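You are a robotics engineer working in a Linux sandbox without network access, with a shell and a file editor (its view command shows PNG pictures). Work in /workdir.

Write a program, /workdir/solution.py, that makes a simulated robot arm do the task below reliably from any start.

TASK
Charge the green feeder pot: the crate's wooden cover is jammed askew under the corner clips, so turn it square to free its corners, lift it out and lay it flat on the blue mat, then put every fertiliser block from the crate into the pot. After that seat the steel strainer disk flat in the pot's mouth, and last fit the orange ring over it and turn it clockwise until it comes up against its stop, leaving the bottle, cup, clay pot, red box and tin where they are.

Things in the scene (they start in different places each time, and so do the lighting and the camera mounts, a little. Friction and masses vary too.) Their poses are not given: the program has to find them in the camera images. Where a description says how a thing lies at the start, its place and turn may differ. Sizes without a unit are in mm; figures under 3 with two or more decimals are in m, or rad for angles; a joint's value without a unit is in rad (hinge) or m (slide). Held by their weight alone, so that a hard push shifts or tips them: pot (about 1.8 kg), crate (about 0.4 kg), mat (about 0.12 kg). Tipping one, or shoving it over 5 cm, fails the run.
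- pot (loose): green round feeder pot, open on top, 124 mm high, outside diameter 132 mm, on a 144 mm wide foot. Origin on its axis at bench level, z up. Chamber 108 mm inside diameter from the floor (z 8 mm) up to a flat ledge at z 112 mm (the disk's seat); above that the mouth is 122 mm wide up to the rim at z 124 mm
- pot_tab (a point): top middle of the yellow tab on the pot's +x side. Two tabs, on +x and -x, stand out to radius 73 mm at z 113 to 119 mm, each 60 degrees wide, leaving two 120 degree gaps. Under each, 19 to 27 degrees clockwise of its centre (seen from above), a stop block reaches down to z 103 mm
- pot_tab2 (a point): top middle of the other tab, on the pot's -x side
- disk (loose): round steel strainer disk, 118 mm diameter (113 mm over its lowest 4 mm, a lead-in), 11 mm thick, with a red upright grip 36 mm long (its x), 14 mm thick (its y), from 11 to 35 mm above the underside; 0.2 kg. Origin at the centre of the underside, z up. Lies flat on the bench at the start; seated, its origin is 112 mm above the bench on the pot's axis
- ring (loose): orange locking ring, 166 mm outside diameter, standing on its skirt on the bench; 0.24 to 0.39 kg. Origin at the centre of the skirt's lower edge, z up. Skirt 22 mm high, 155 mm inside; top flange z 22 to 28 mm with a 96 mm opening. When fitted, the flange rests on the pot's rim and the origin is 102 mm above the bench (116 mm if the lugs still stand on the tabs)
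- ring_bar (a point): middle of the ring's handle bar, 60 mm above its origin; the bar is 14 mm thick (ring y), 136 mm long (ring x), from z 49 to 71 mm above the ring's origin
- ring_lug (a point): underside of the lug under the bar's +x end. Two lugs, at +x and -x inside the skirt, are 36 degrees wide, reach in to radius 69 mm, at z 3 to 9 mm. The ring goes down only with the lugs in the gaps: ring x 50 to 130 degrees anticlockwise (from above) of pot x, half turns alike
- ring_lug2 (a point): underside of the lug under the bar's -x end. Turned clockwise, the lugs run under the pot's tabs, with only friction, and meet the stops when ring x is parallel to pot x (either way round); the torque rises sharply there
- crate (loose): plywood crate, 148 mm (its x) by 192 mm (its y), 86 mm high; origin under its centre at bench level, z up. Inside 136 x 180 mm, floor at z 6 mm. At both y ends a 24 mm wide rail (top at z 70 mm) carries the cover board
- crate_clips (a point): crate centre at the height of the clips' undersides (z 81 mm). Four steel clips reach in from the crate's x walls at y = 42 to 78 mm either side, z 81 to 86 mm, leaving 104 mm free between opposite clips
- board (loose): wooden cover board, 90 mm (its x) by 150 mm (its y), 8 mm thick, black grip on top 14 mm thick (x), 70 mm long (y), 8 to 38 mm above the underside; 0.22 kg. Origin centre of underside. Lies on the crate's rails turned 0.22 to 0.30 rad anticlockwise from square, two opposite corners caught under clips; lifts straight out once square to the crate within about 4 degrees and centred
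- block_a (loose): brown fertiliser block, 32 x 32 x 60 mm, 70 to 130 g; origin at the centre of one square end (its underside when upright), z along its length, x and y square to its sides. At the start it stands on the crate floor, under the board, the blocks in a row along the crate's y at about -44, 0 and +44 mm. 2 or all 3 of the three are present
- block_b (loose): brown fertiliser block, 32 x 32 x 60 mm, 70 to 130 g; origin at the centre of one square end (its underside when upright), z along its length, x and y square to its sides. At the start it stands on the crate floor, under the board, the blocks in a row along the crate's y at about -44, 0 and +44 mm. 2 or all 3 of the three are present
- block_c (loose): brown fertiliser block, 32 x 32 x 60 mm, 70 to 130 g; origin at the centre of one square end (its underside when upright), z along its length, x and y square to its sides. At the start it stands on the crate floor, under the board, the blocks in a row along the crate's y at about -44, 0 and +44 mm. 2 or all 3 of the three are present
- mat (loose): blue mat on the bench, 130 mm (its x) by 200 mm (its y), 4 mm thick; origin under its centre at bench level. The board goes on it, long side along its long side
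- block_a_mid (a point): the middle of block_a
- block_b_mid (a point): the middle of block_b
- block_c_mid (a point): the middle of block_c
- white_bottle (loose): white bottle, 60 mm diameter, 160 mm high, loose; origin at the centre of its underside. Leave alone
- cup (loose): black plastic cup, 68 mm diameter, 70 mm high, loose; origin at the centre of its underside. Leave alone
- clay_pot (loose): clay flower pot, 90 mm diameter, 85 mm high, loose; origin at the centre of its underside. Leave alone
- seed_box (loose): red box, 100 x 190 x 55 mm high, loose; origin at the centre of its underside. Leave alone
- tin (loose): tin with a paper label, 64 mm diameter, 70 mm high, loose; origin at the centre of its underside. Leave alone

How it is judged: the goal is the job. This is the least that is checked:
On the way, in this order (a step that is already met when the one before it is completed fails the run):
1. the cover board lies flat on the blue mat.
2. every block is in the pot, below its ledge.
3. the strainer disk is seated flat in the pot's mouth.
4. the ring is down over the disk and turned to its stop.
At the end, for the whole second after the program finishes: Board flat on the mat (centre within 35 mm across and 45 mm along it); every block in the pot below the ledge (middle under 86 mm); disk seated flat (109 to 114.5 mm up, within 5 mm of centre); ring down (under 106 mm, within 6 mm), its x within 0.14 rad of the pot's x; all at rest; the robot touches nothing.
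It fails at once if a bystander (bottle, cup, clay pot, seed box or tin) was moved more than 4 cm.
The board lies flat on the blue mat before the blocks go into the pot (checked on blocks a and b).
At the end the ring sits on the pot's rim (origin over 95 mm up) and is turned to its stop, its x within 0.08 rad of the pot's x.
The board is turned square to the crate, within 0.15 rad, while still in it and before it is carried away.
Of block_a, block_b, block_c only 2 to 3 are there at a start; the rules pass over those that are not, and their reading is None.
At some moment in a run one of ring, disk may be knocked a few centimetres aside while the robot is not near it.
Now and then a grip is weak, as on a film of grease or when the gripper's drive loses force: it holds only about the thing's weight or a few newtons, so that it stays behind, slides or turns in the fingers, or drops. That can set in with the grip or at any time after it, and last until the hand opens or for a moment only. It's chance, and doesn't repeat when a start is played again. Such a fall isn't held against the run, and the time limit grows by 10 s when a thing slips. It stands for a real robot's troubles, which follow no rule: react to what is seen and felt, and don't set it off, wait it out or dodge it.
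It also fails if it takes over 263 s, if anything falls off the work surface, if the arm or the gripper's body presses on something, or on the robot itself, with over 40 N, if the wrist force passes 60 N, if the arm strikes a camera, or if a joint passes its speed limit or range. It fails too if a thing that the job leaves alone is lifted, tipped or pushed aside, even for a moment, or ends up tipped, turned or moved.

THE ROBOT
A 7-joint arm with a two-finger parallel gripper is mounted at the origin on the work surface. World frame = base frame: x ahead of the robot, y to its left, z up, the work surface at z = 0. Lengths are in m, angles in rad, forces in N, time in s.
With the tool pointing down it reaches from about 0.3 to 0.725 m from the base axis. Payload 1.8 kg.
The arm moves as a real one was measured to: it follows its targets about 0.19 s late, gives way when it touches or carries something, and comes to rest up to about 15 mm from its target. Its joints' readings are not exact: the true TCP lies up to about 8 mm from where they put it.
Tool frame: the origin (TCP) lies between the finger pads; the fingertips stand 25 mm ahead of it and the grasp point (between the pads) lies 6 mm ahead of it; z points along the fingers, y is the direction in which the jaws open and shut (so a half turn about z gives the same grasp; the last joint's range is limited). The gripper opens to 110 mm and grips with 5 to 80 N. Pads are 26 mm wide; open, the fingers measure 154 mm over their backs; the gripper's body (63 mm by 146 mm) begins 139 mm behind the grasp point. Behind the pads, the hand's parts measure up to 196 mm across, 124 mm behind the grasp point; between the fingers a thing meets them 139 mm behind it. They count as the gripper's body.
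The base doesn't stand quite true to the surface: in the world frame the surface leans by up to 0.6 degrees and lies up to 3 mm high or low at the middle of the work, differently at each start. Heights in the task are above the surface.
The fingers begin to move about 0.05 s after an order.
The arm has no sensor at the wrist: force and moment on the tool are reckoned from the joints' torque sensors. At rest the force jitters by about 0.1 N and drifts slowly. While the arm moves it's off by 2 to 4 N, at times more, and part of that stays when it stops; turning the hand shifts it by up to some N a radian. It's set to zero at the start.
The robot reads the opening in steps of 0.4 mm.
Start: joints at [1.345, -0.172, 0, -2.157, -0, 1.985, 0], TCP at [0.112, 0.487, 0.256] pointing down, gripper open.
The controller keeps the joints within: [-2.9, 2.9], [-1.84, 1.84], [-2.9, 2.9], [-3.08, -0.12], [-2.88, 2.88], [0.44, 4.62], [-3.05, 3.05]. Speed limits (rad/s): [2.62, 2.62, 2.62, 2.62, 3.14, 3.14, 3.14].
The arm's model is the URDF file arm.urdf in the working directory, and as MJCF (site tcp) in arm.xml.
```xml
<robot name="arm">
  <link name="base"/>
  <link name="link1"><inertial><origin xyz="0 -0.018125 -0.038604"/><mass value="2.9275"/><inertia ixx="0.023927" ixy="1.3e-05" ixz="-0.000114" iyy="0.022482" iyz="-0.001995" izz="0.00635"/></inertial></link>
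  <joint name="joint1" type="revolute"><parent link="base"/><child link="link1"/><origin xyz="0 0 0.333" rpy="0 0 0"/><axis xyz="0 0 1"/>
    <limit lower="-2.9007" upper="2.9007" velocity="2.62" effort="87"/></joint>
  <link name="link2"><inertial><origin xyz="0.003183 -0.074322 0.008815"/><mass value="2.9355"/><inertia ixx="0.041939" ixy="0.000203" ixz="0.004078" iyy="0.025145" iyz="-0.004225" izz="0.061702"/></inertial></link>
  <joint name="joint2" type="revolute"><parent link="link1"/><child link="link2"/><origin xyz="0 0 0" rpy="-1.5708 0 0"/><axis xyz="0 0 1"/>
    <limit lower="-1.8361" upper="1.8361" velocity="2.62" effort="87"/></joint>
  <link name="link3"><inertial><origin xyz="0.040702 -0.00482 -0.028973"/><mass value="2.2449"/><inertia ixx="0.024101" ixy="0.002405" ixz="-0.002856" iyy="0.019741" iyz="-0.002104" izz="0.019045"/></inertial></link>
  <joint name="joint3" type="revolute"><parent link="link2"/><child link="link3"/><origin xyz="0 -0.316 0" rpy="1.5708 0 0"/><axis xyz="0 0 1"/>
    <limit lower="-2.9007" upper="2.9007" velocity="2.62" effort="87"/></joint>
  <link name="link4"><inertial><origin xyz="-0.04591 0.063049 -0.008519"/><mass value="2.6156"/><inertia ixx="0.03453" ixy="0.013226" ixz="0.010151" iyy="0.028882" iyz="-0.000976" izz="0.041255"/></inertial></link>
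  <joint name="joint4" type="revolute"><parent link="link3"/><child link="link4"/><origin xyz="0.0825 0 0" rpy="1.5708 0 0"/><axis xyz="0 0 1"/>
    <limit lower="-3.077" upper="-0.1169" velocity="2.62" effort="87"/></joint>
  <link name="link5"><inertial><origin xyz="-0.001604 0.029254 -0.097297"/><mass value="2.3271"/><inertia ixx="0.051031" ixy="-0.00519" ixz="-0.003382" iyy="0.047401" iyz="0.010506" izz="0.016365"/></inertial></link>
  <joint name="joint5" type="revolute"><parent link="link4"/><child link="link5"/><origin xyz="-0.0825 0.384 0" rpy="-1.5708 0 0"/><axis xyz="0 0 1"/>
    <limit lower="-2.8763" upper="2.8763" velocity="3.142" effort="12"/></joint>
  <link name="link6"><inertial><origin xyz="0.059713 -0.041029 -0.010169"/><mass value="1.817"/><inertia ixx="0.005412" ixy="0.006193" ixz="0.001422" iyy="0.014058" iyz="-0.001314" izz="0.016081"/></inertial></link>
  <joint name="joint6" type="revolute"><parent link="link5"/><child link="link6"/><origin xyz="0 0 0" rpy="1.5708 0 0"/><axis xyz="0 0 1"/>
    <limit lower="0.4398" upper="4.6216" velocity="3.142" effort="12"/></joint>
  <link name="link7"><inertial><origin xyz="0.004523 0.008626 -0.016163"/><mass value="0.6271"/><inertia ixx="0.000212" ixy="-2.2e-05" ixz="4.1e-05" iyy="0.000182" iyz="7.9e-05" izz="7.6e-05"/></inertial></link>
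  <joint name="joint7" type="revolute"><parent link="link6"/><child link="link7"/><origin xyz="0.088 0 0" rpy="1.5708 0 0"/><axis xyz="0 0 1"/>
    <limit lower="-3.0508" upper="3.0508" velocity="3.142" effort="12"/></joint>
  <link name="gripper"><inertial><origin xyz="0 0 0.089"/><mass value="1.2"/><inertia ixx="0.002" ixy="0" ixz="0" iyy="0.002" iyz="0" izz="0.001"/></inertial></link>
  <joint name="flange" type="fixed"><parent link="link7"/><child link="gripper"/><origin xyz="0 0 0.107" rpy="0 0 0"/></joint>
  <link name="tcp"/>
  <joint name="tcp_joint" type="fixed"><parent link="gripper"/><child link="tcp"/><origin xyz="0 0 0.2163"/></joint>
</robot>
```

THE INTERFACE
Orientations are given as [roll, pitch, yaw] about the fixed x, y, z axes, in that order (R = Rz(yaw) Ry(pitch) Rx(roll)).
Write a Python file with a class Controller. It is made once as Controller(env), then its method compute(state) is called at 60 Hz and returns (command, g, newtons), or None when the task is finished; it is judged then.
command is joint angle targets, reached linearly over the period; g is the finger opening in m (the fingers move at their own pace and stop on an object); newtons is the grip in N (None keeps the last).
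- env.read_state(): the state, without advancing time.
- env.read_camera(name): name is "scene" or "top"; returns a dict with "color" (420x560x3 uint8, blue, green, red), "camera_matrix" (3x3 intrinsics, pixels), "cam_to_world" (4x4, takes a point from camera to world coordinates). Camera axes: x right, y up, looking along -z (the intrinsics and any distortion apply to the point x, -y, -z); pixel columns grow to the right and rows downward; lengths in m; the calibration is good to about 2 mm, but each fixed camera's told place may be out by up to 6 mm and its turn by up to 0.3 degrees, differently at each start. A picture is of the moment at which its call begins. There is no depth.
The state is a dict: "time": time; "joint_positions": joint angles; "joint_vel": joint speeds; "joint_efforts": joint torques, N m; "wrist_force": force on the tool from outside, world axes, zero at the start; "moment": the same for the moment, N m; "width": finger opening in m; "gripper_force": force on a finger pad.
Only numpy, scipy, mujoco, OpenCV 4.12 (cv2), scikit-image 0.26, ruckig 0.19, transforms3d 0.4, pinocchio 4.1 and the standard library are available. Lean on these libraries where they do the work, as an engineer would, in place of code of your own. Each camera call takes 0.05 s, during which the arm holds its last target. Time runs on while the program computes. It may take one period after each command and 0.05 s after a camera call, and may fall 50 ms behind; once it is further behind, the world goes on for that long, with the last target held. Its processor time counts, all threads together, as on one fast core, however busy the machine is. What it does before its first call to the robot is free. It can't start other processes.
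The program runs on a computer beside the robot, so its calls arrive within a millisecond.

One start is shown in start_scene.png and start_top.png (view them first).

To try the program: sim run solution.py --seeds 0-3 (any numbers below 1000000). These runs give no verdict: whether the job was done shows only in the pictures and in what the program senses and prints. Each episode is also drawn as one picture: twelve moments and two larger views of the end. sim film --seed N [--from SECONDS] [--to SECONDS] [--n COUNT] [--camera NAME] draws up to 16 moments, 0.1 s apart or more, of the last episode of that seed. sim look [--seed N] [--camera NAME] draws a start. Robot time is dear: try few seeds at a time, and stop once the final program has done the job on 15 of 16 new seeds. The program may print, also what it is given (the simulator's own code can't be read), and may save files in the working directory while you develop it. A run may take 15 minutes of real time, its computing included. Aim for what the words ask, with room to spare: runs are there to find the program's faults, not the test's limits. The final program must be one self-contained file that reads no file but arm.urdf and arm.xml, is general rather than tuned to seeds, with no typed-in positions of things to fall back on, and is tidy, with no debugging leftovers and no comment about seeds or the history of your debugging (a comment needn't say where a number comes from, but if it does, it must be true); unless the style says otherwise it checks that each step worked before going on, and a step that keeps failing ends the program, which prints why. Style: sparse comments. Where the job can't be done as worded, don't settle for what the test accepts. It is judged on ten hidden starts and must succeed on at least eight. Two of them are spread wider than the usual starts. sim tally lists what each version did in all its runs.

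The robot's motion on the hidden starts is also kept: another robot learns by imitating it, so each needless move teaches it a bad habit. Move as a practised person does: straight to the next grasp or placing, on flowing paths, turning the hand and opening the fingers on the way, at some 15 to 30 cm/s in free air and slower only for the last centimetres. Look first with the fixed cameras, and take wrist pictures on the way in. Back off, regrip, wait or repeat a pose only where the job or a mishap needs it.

View /workdir/start_scene.png

View /workdir/start_top.png

```bash
cd /workdir; ls -la; cat arm.xml; sim --help; nproc; python -V
```

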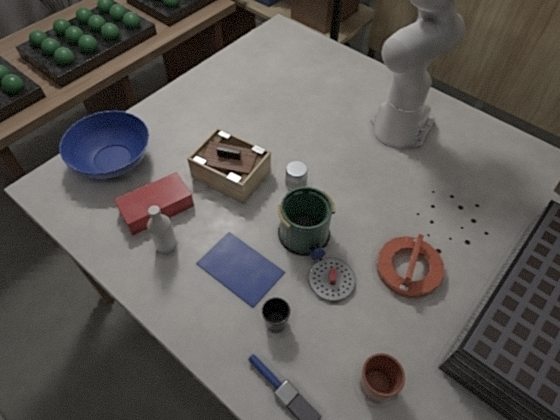

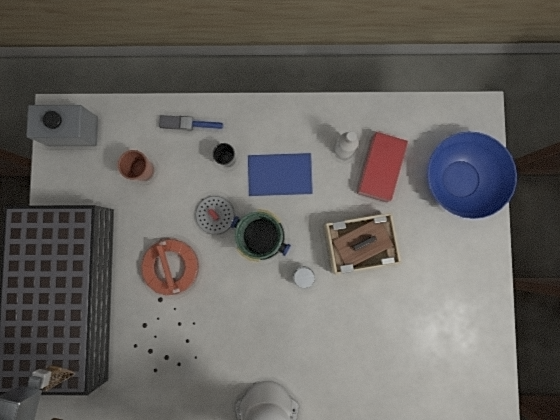

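```text
total 684
drwxr-xr-x  3 agent agent   4096 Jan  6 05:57 .
drwxr-xr-x 23 root  root    4096 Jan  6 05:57 ..
-rw-r--r--  1 agent agent   3548 Jan  1  1970 arm.urdf
-rw-r--r--  1 agent agent   2518 Jan  1  1970 arm.xml
drwxr-xr-x  2 agent agent   4096 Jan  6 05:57 pics
-rw-r--r--  1 agent agent 353090 Jan  1  1970 start_scene.png
-rw-r--r--  1 agent agent 322052 Jan  1  1970 start_top.png
<mujoco model="arm">
  <compiler angle="radian" eulerseq="XYZ"/>
  <worldbody>
    <body name="link1" pos="0 0 0.333" euler="0 0 0">
      <joint name="joint1" axis="0 0 1" range="-2.9007 2.9007" armature="0.17"/>
      <inertial pos="0 -0.018125 -0.038604" mass="2.9275" fullinertia="0.023927 0.022482 0.00635 1.3e-05 -0.000114 -0.001995"/>
      <body name="link2" pos="0 0 0" euler="-1.5708 0 0">
        <joint name="joint2" axis="0 0 1" range="-1.8361 1.8361" armature="0.142"/>
        <inertial pos="0.003183 -0.074322 0.008815" mass="2.9355" fullinertia="0.041939 0.025145 0.061702 0.000203 0.004078 -0.004225"/>
        <body name="link3" pos="0 -0.316 0" euler="1.5708 0 0">
          <joint name="joint3" axis="0 0 1" range="-2.9007 2.9007" armature="0.112"/>
          <inertial pos="0.040702 -0.00482 -0.028973" mass="2.2449" fullinertia="0.024101 0.019741 0.019045 0.002405 -0.002856 -0.002104"/>
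          <body name="link4" pos="0.0825 0 0" euler="1.5708 0 0">
            <joint name="joint4" axis="0 0 1" range="-3.077 -0.1169" armature="0.115"/>
            <inertial pos="-0.04591 0.063049 -0.008519" mass="2.6156" fullinertia="0.03453 0.028882 0.041255 0.013226 0.010151 -0.000976"/>
            <body name="link5" pos="-0.0825 0.384 0" euler="-1.5708 0 0">
              <joint name="joint5" axis="0 0 1" range="-2.8763 2.8763" armature="0.0456"/>
              <inertial pos="-0.001604 0.029254 -0.097297" mass="2.3271" fullinertia="0.051031 0.047401 0.016365 -0.00519 -0.003382 0.010506"/>
              <body name="link6" pos="0 0 0" euler="1.5708 0 0">
                <joint name="joint6" axis="0 0 1" range="0.4398 4.6216" armature="0.0421"/>
                <inertial pos="0.059713 -0.041029 -0.010169" mass="1.817" fullinertia="0.005412 0.014058 0.016081 0.006193 0.001422 -0.001314"/>
                <body name="link7" pos="0.088 0 0" euler="1.5708 0 0">
                  <joint name="joint7" axis="0 0 1" range="-3.0508 3.0508" armature="0.0293"/>
                  <inertial pos="0.004523 0.008626 -0.016163" mass="0.6271" fullinertia="0.000212 0.000182 7.6e-05 -2.2e-05 4.1e-05 7.9e-05"/>
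                  <body name="gripper" pos="0 0 0.107" euler="0 0 0">
                    <inertial pos="0 0 0.089" mass="1.2" diaginertia="0.002 0.002 0.001"/>
                    <site name="tcp" pos="0 0 0.2163"/>
                  </body>
                </body>
              </body>
            </body>
          </body>
        </body>
      </body>
    </body>
  </worldbody>
</mujoco>usage: sim [-h] {run,look,film,tally} ...

positional arguments:
  {run,look,film,tally}

options:
  -h, --help            show this help message and exit
4
Python 3.13.15
```

```bash
cd /workdir; for c in run look film tally; do sim $c --help; done; ls pics; python -c "
import cv2
for n in ['scene','top']:
    a=cv2.imread(f'start_{n}.png'); print(a.shape)
    cv2.imwrite(f'/tmp/{n}_big.png',cv2.resize(a[100:340,100:460] if n=='top' else a[110:350,110:470],None,fx=4,fy=4,interpolation=cv2.INTER_CUBIC))
"
```

View /tmp/top_big.png

View /tmp/scene_big.png

```text
usage: sim run [-h] [--seeds SEEDS] [--film] program

positional arguments:
  program

options:
  -h, --help     show this help message and exit
  --seeds SEEDS
  --film
usage: sim look [-h] [--seed SEED] [--camera CAMERA]

options:
  -h, --help       show this help message and exit
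  --seed SEED
  --camera CAMERA
usage: sim film [-h] [--seed SEED] [--from START] [--to STOP] [--n N]
                [--camera CAMERA]

options:
  -h, --help       show this help message and exit
  --seed SEED
  --from START
  --to STOP
  --n N
  --camera CAMERA
usage: sim tally [-h] [program]

positional arguments:
  program

options:
  -h, --help  show this help message and exit
(420, 560, 3)
(420, 560, 3)
```

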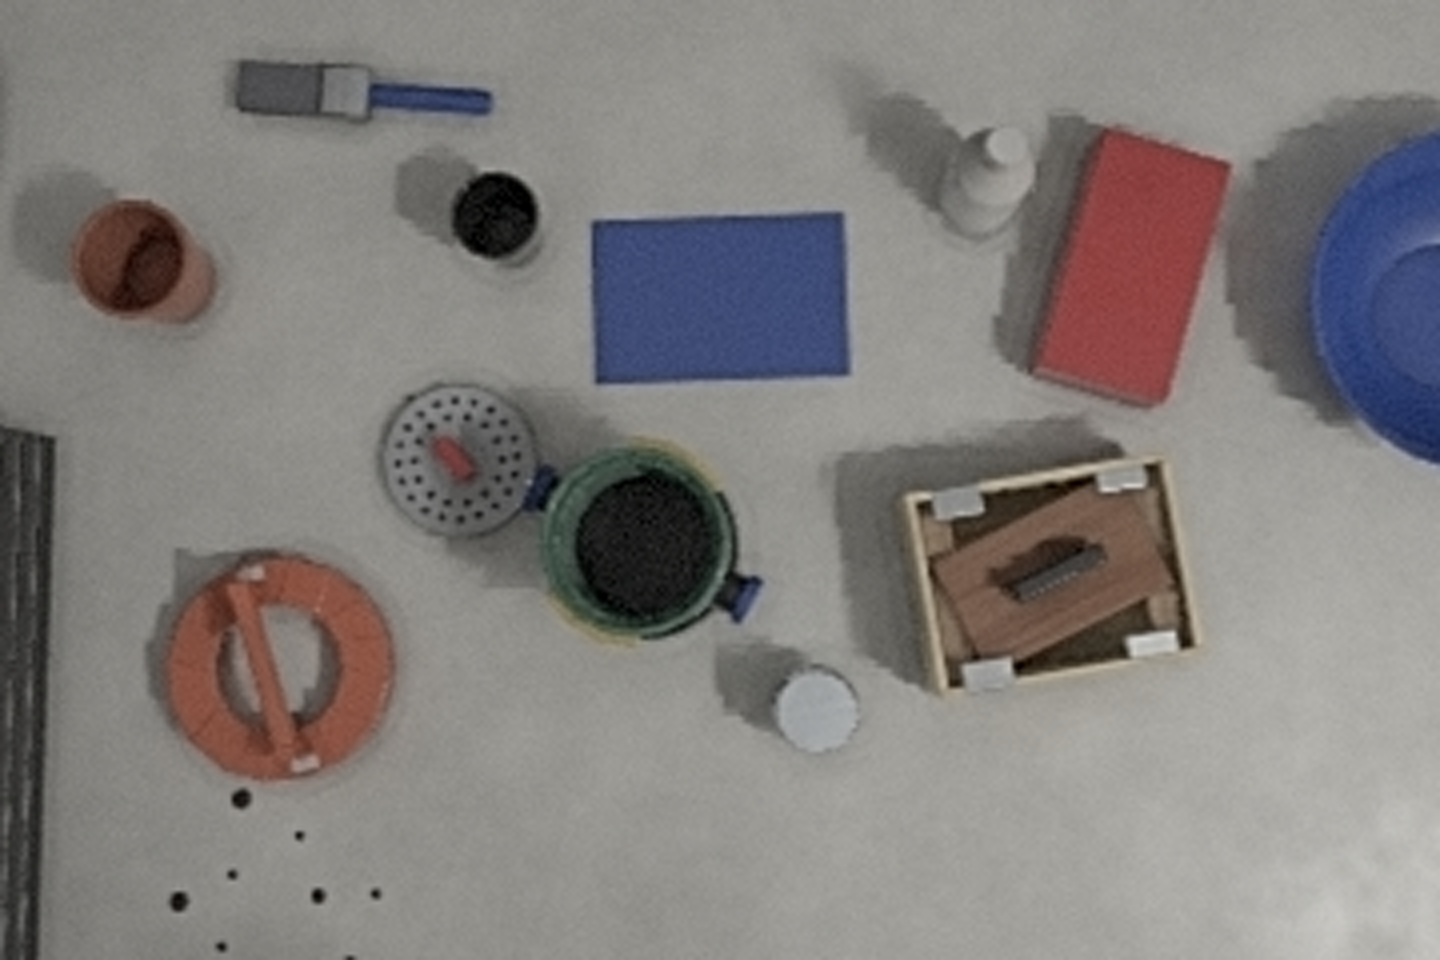

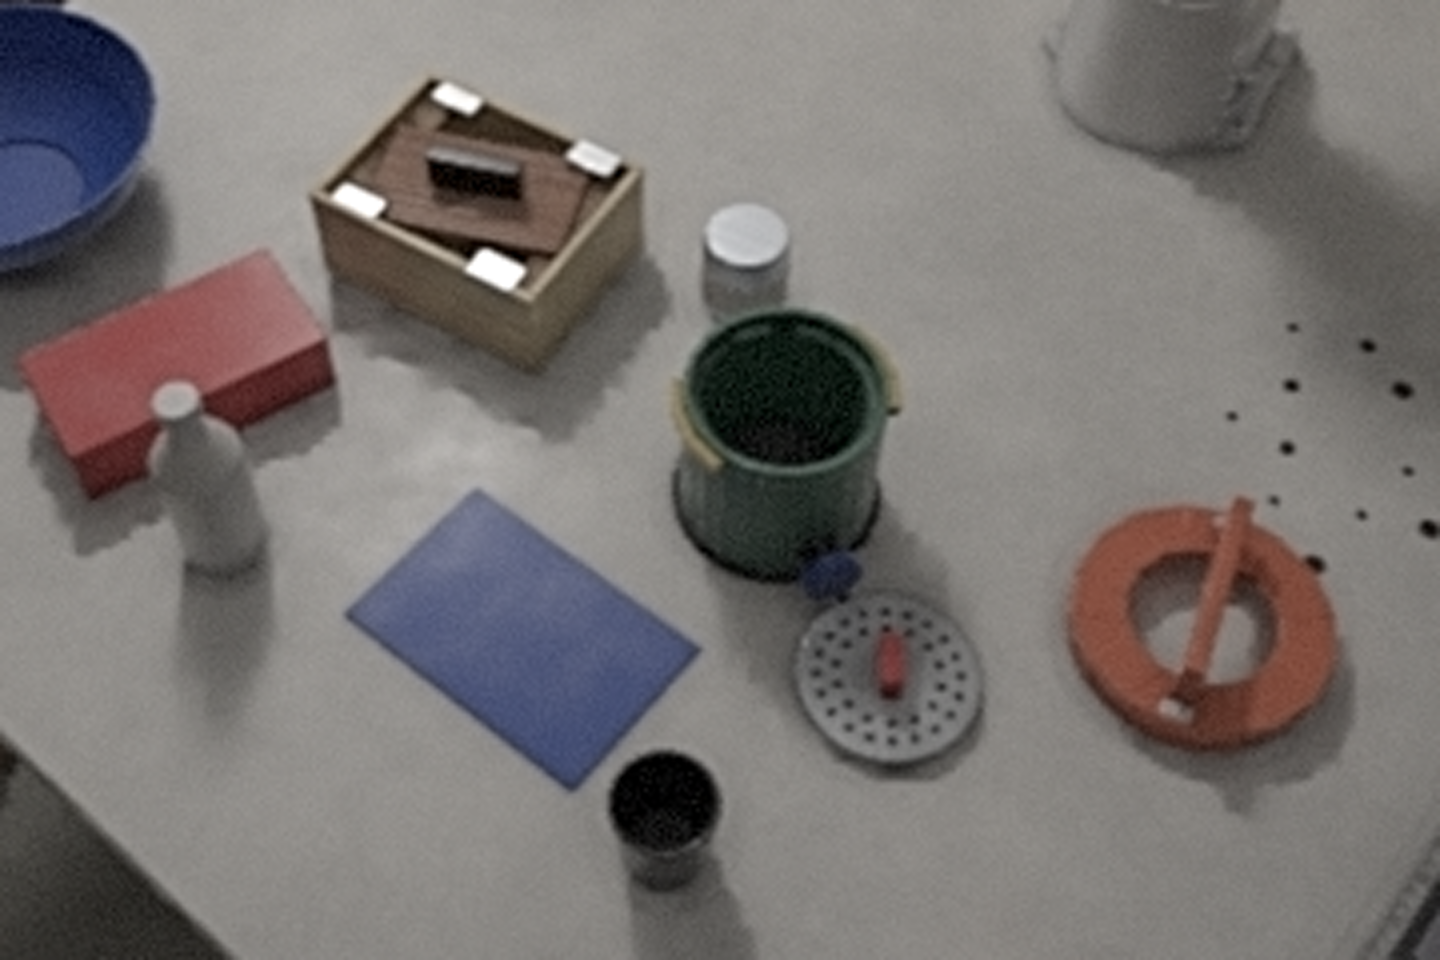

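```bash
cd /workdir; mkdir -p dev data; cat > dev/snap.py <<'E'
import numpy as np, pickle, os, time
class Controller:
    def __init__(s, env):
        s.env=env
    def compute(s, st):
        d={'state':st}
        for n in ('top','scene'):
            d[n]=[s.env.read_camera(n) for _ in range(3)]
        k=len(os.listdir('/workdir/data'))
        name=f'/workdir/data/snap_{time.time_ns()}_{os.getpid()}.pkl'
        pickle.dump(d,open(name,'wb'))
        print(name); print(st)
        for n in ('top','scene'): print({k:v for k,v in d[n][0].items() if k!='color'})
        return None
E
time sim run dev/snap.py --seeds 0-1; sim look --seed 3; ls pics data
```

```text
seed 0: ran (1.6 s)
  peaks (forces smoothed over 0.04 s; joint_speed as a share of its limit): {'wrist_N': 0.05, 'joint_speed': 0.0}
  printed:
    /workdir/data/snap_1799215119060544507_971.pkl
    {'time': 0.0, 'joint_positions': array([ 1.34499763e+00, -1.71921825e-01, -1.27936391e-04, -2.15621491e+00,
           -1.64092420e-07,  1.98529006e+00,  4.22366614e-06]), 'joint_vel': array([-4.55864586e-04, -5.23239155e-04, -9.76862425e-04, -6.23319519e-04,
            2.16778458e-04,  8.05616779e-04,  4.98870950e-05]), 'joint_efforts': array([-2.72469701e-02, -2.69313008e+01, -2.16526576e-01,  2.50039025e+01,
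            7.34884582e-01,  2.61770530e+00, -2.04739863e-02]), 'wrist_force': array([0., 0., 0.]), 'moment': array([-0.00305119, -0.00197362, -0.00458947]), 'gripper_force': 0.0, 'width': 0.11033}
    {'camera_matrix': array([[405.80515952,   0.        , 282.23977903],
           [  0.        , 405.80515952, 211.422284  ],
           [  0.        ,   0.        ,   1.        ]]), 'cam_to_world': array([[ 0.01109974,  0.99681582, -0.07896216,  0.47106721],
           [-0.99991829,  0.01056406, -0.00719862, -0.06444885],
           [-0.00634154,  0.07903561,  0.99685162,  1.24944446],
           [ 0.        ,  0.        ,  0.        ,  1.        ]])}
    {'camera_matrix': array([[446.60659288,   0.        , 276.22435096],
           [  0.        , 446.60659288, 213.4688497 ],
           [  0.        ,   0.        ,   1.        ]]), 'cam_to_world': array([[-0.66037221, -0.60886996,  0.4395292 ,  1.07328206],
           [ 0.75085723, -0.5439876 ,  0.37455428,  0.38433825],
           [ 0.01104359,  0.57736891,  0.81640871,  1.05699636],
           [ 0.        ,  0.        ,  0.        ,  1.        ]])}
seed 1: ran (1.6 s)
  peaks (forces smoothed over 0.04 s; joint_speed as a share of its limit): {'wrist_N': 0.04, 'joint_speed': 0.0}
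  printed:
    /workdir/data/snap_1799215118993498799_972.pkl
    {'time': 0.0, 'joint_positions': array([ 1.34500059e+00, -1.71910546e-01, -8.77556915e-05, -2.15621179e+00,
            7.29049475e-07,  1.98529676e+00, -1.21147165e-06]), 'joint_vel': array([-5.20524912e-04, -4.74907983e-04,  7.63773460e-04,  9.99296013e-05,
            3.75102536e-04,  2.76797843e-04,  1.42183468e-04]), 'joint_efforts': array([-2.13953741e-01, -2.66975301e+01, -4.36633875e-01,  2.50578798e+01,
            7.29958825e-01,  2.64317635e+00, -2.01107301e-02]), 'wrist_force': array([0., 0., 0.]), 'moment': array([ 0.00452894, -0.010362  ,  0.0030657 ]), 'gripper_force': 0.0, 'width': 0.11033}
    {'camera_matrix': array([[405.80515952,   0.        , 282.23977903],
           [  0.        , 405.80515952, 211.422284  ],
           [  0.        ,   0.        ,   1.        ]]), 'cam_to_world': array([[ 0.01452015,  0.99716347, -0.07385237,  0.48038352],
           [-0.99956625,  0.01636837,  0.02448246, -0.03614574],
           [ 0.02562185,  0.07346485,  0.99696862,  1.22927832],
           [ 0.        ,  0.        ,  0.        ,  1.        ]])}
    {'camera_matrix': array([[446.60659288,   0.        , 276.22435096],
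           [  0.        , 446.60659288, 213.4688497 ],
           [  0.        ,   0.        ,   1.        ]]), 'cam_to_world': array([[-0.68951818, -0.59638338,  0.41096417,  1.06594574],
           [ 0.72423489, -0.5622863 ,  0.39914652,  0.41153853],
           [-0.00696483,  0.57285337,  0.81962827,  1.04789221],
           [ 0.        ,  0.        ,  0.        ,  1.        ]])}
2 run
picture: /workdir/pics/look_1.png
data:
snap_1799215118993498799_972.pkl
snap_1799215119060544507_971.pkl

pics:
look_1.png

real	0m8.990s
user	0m0.073s
sys	0m0.013s
```

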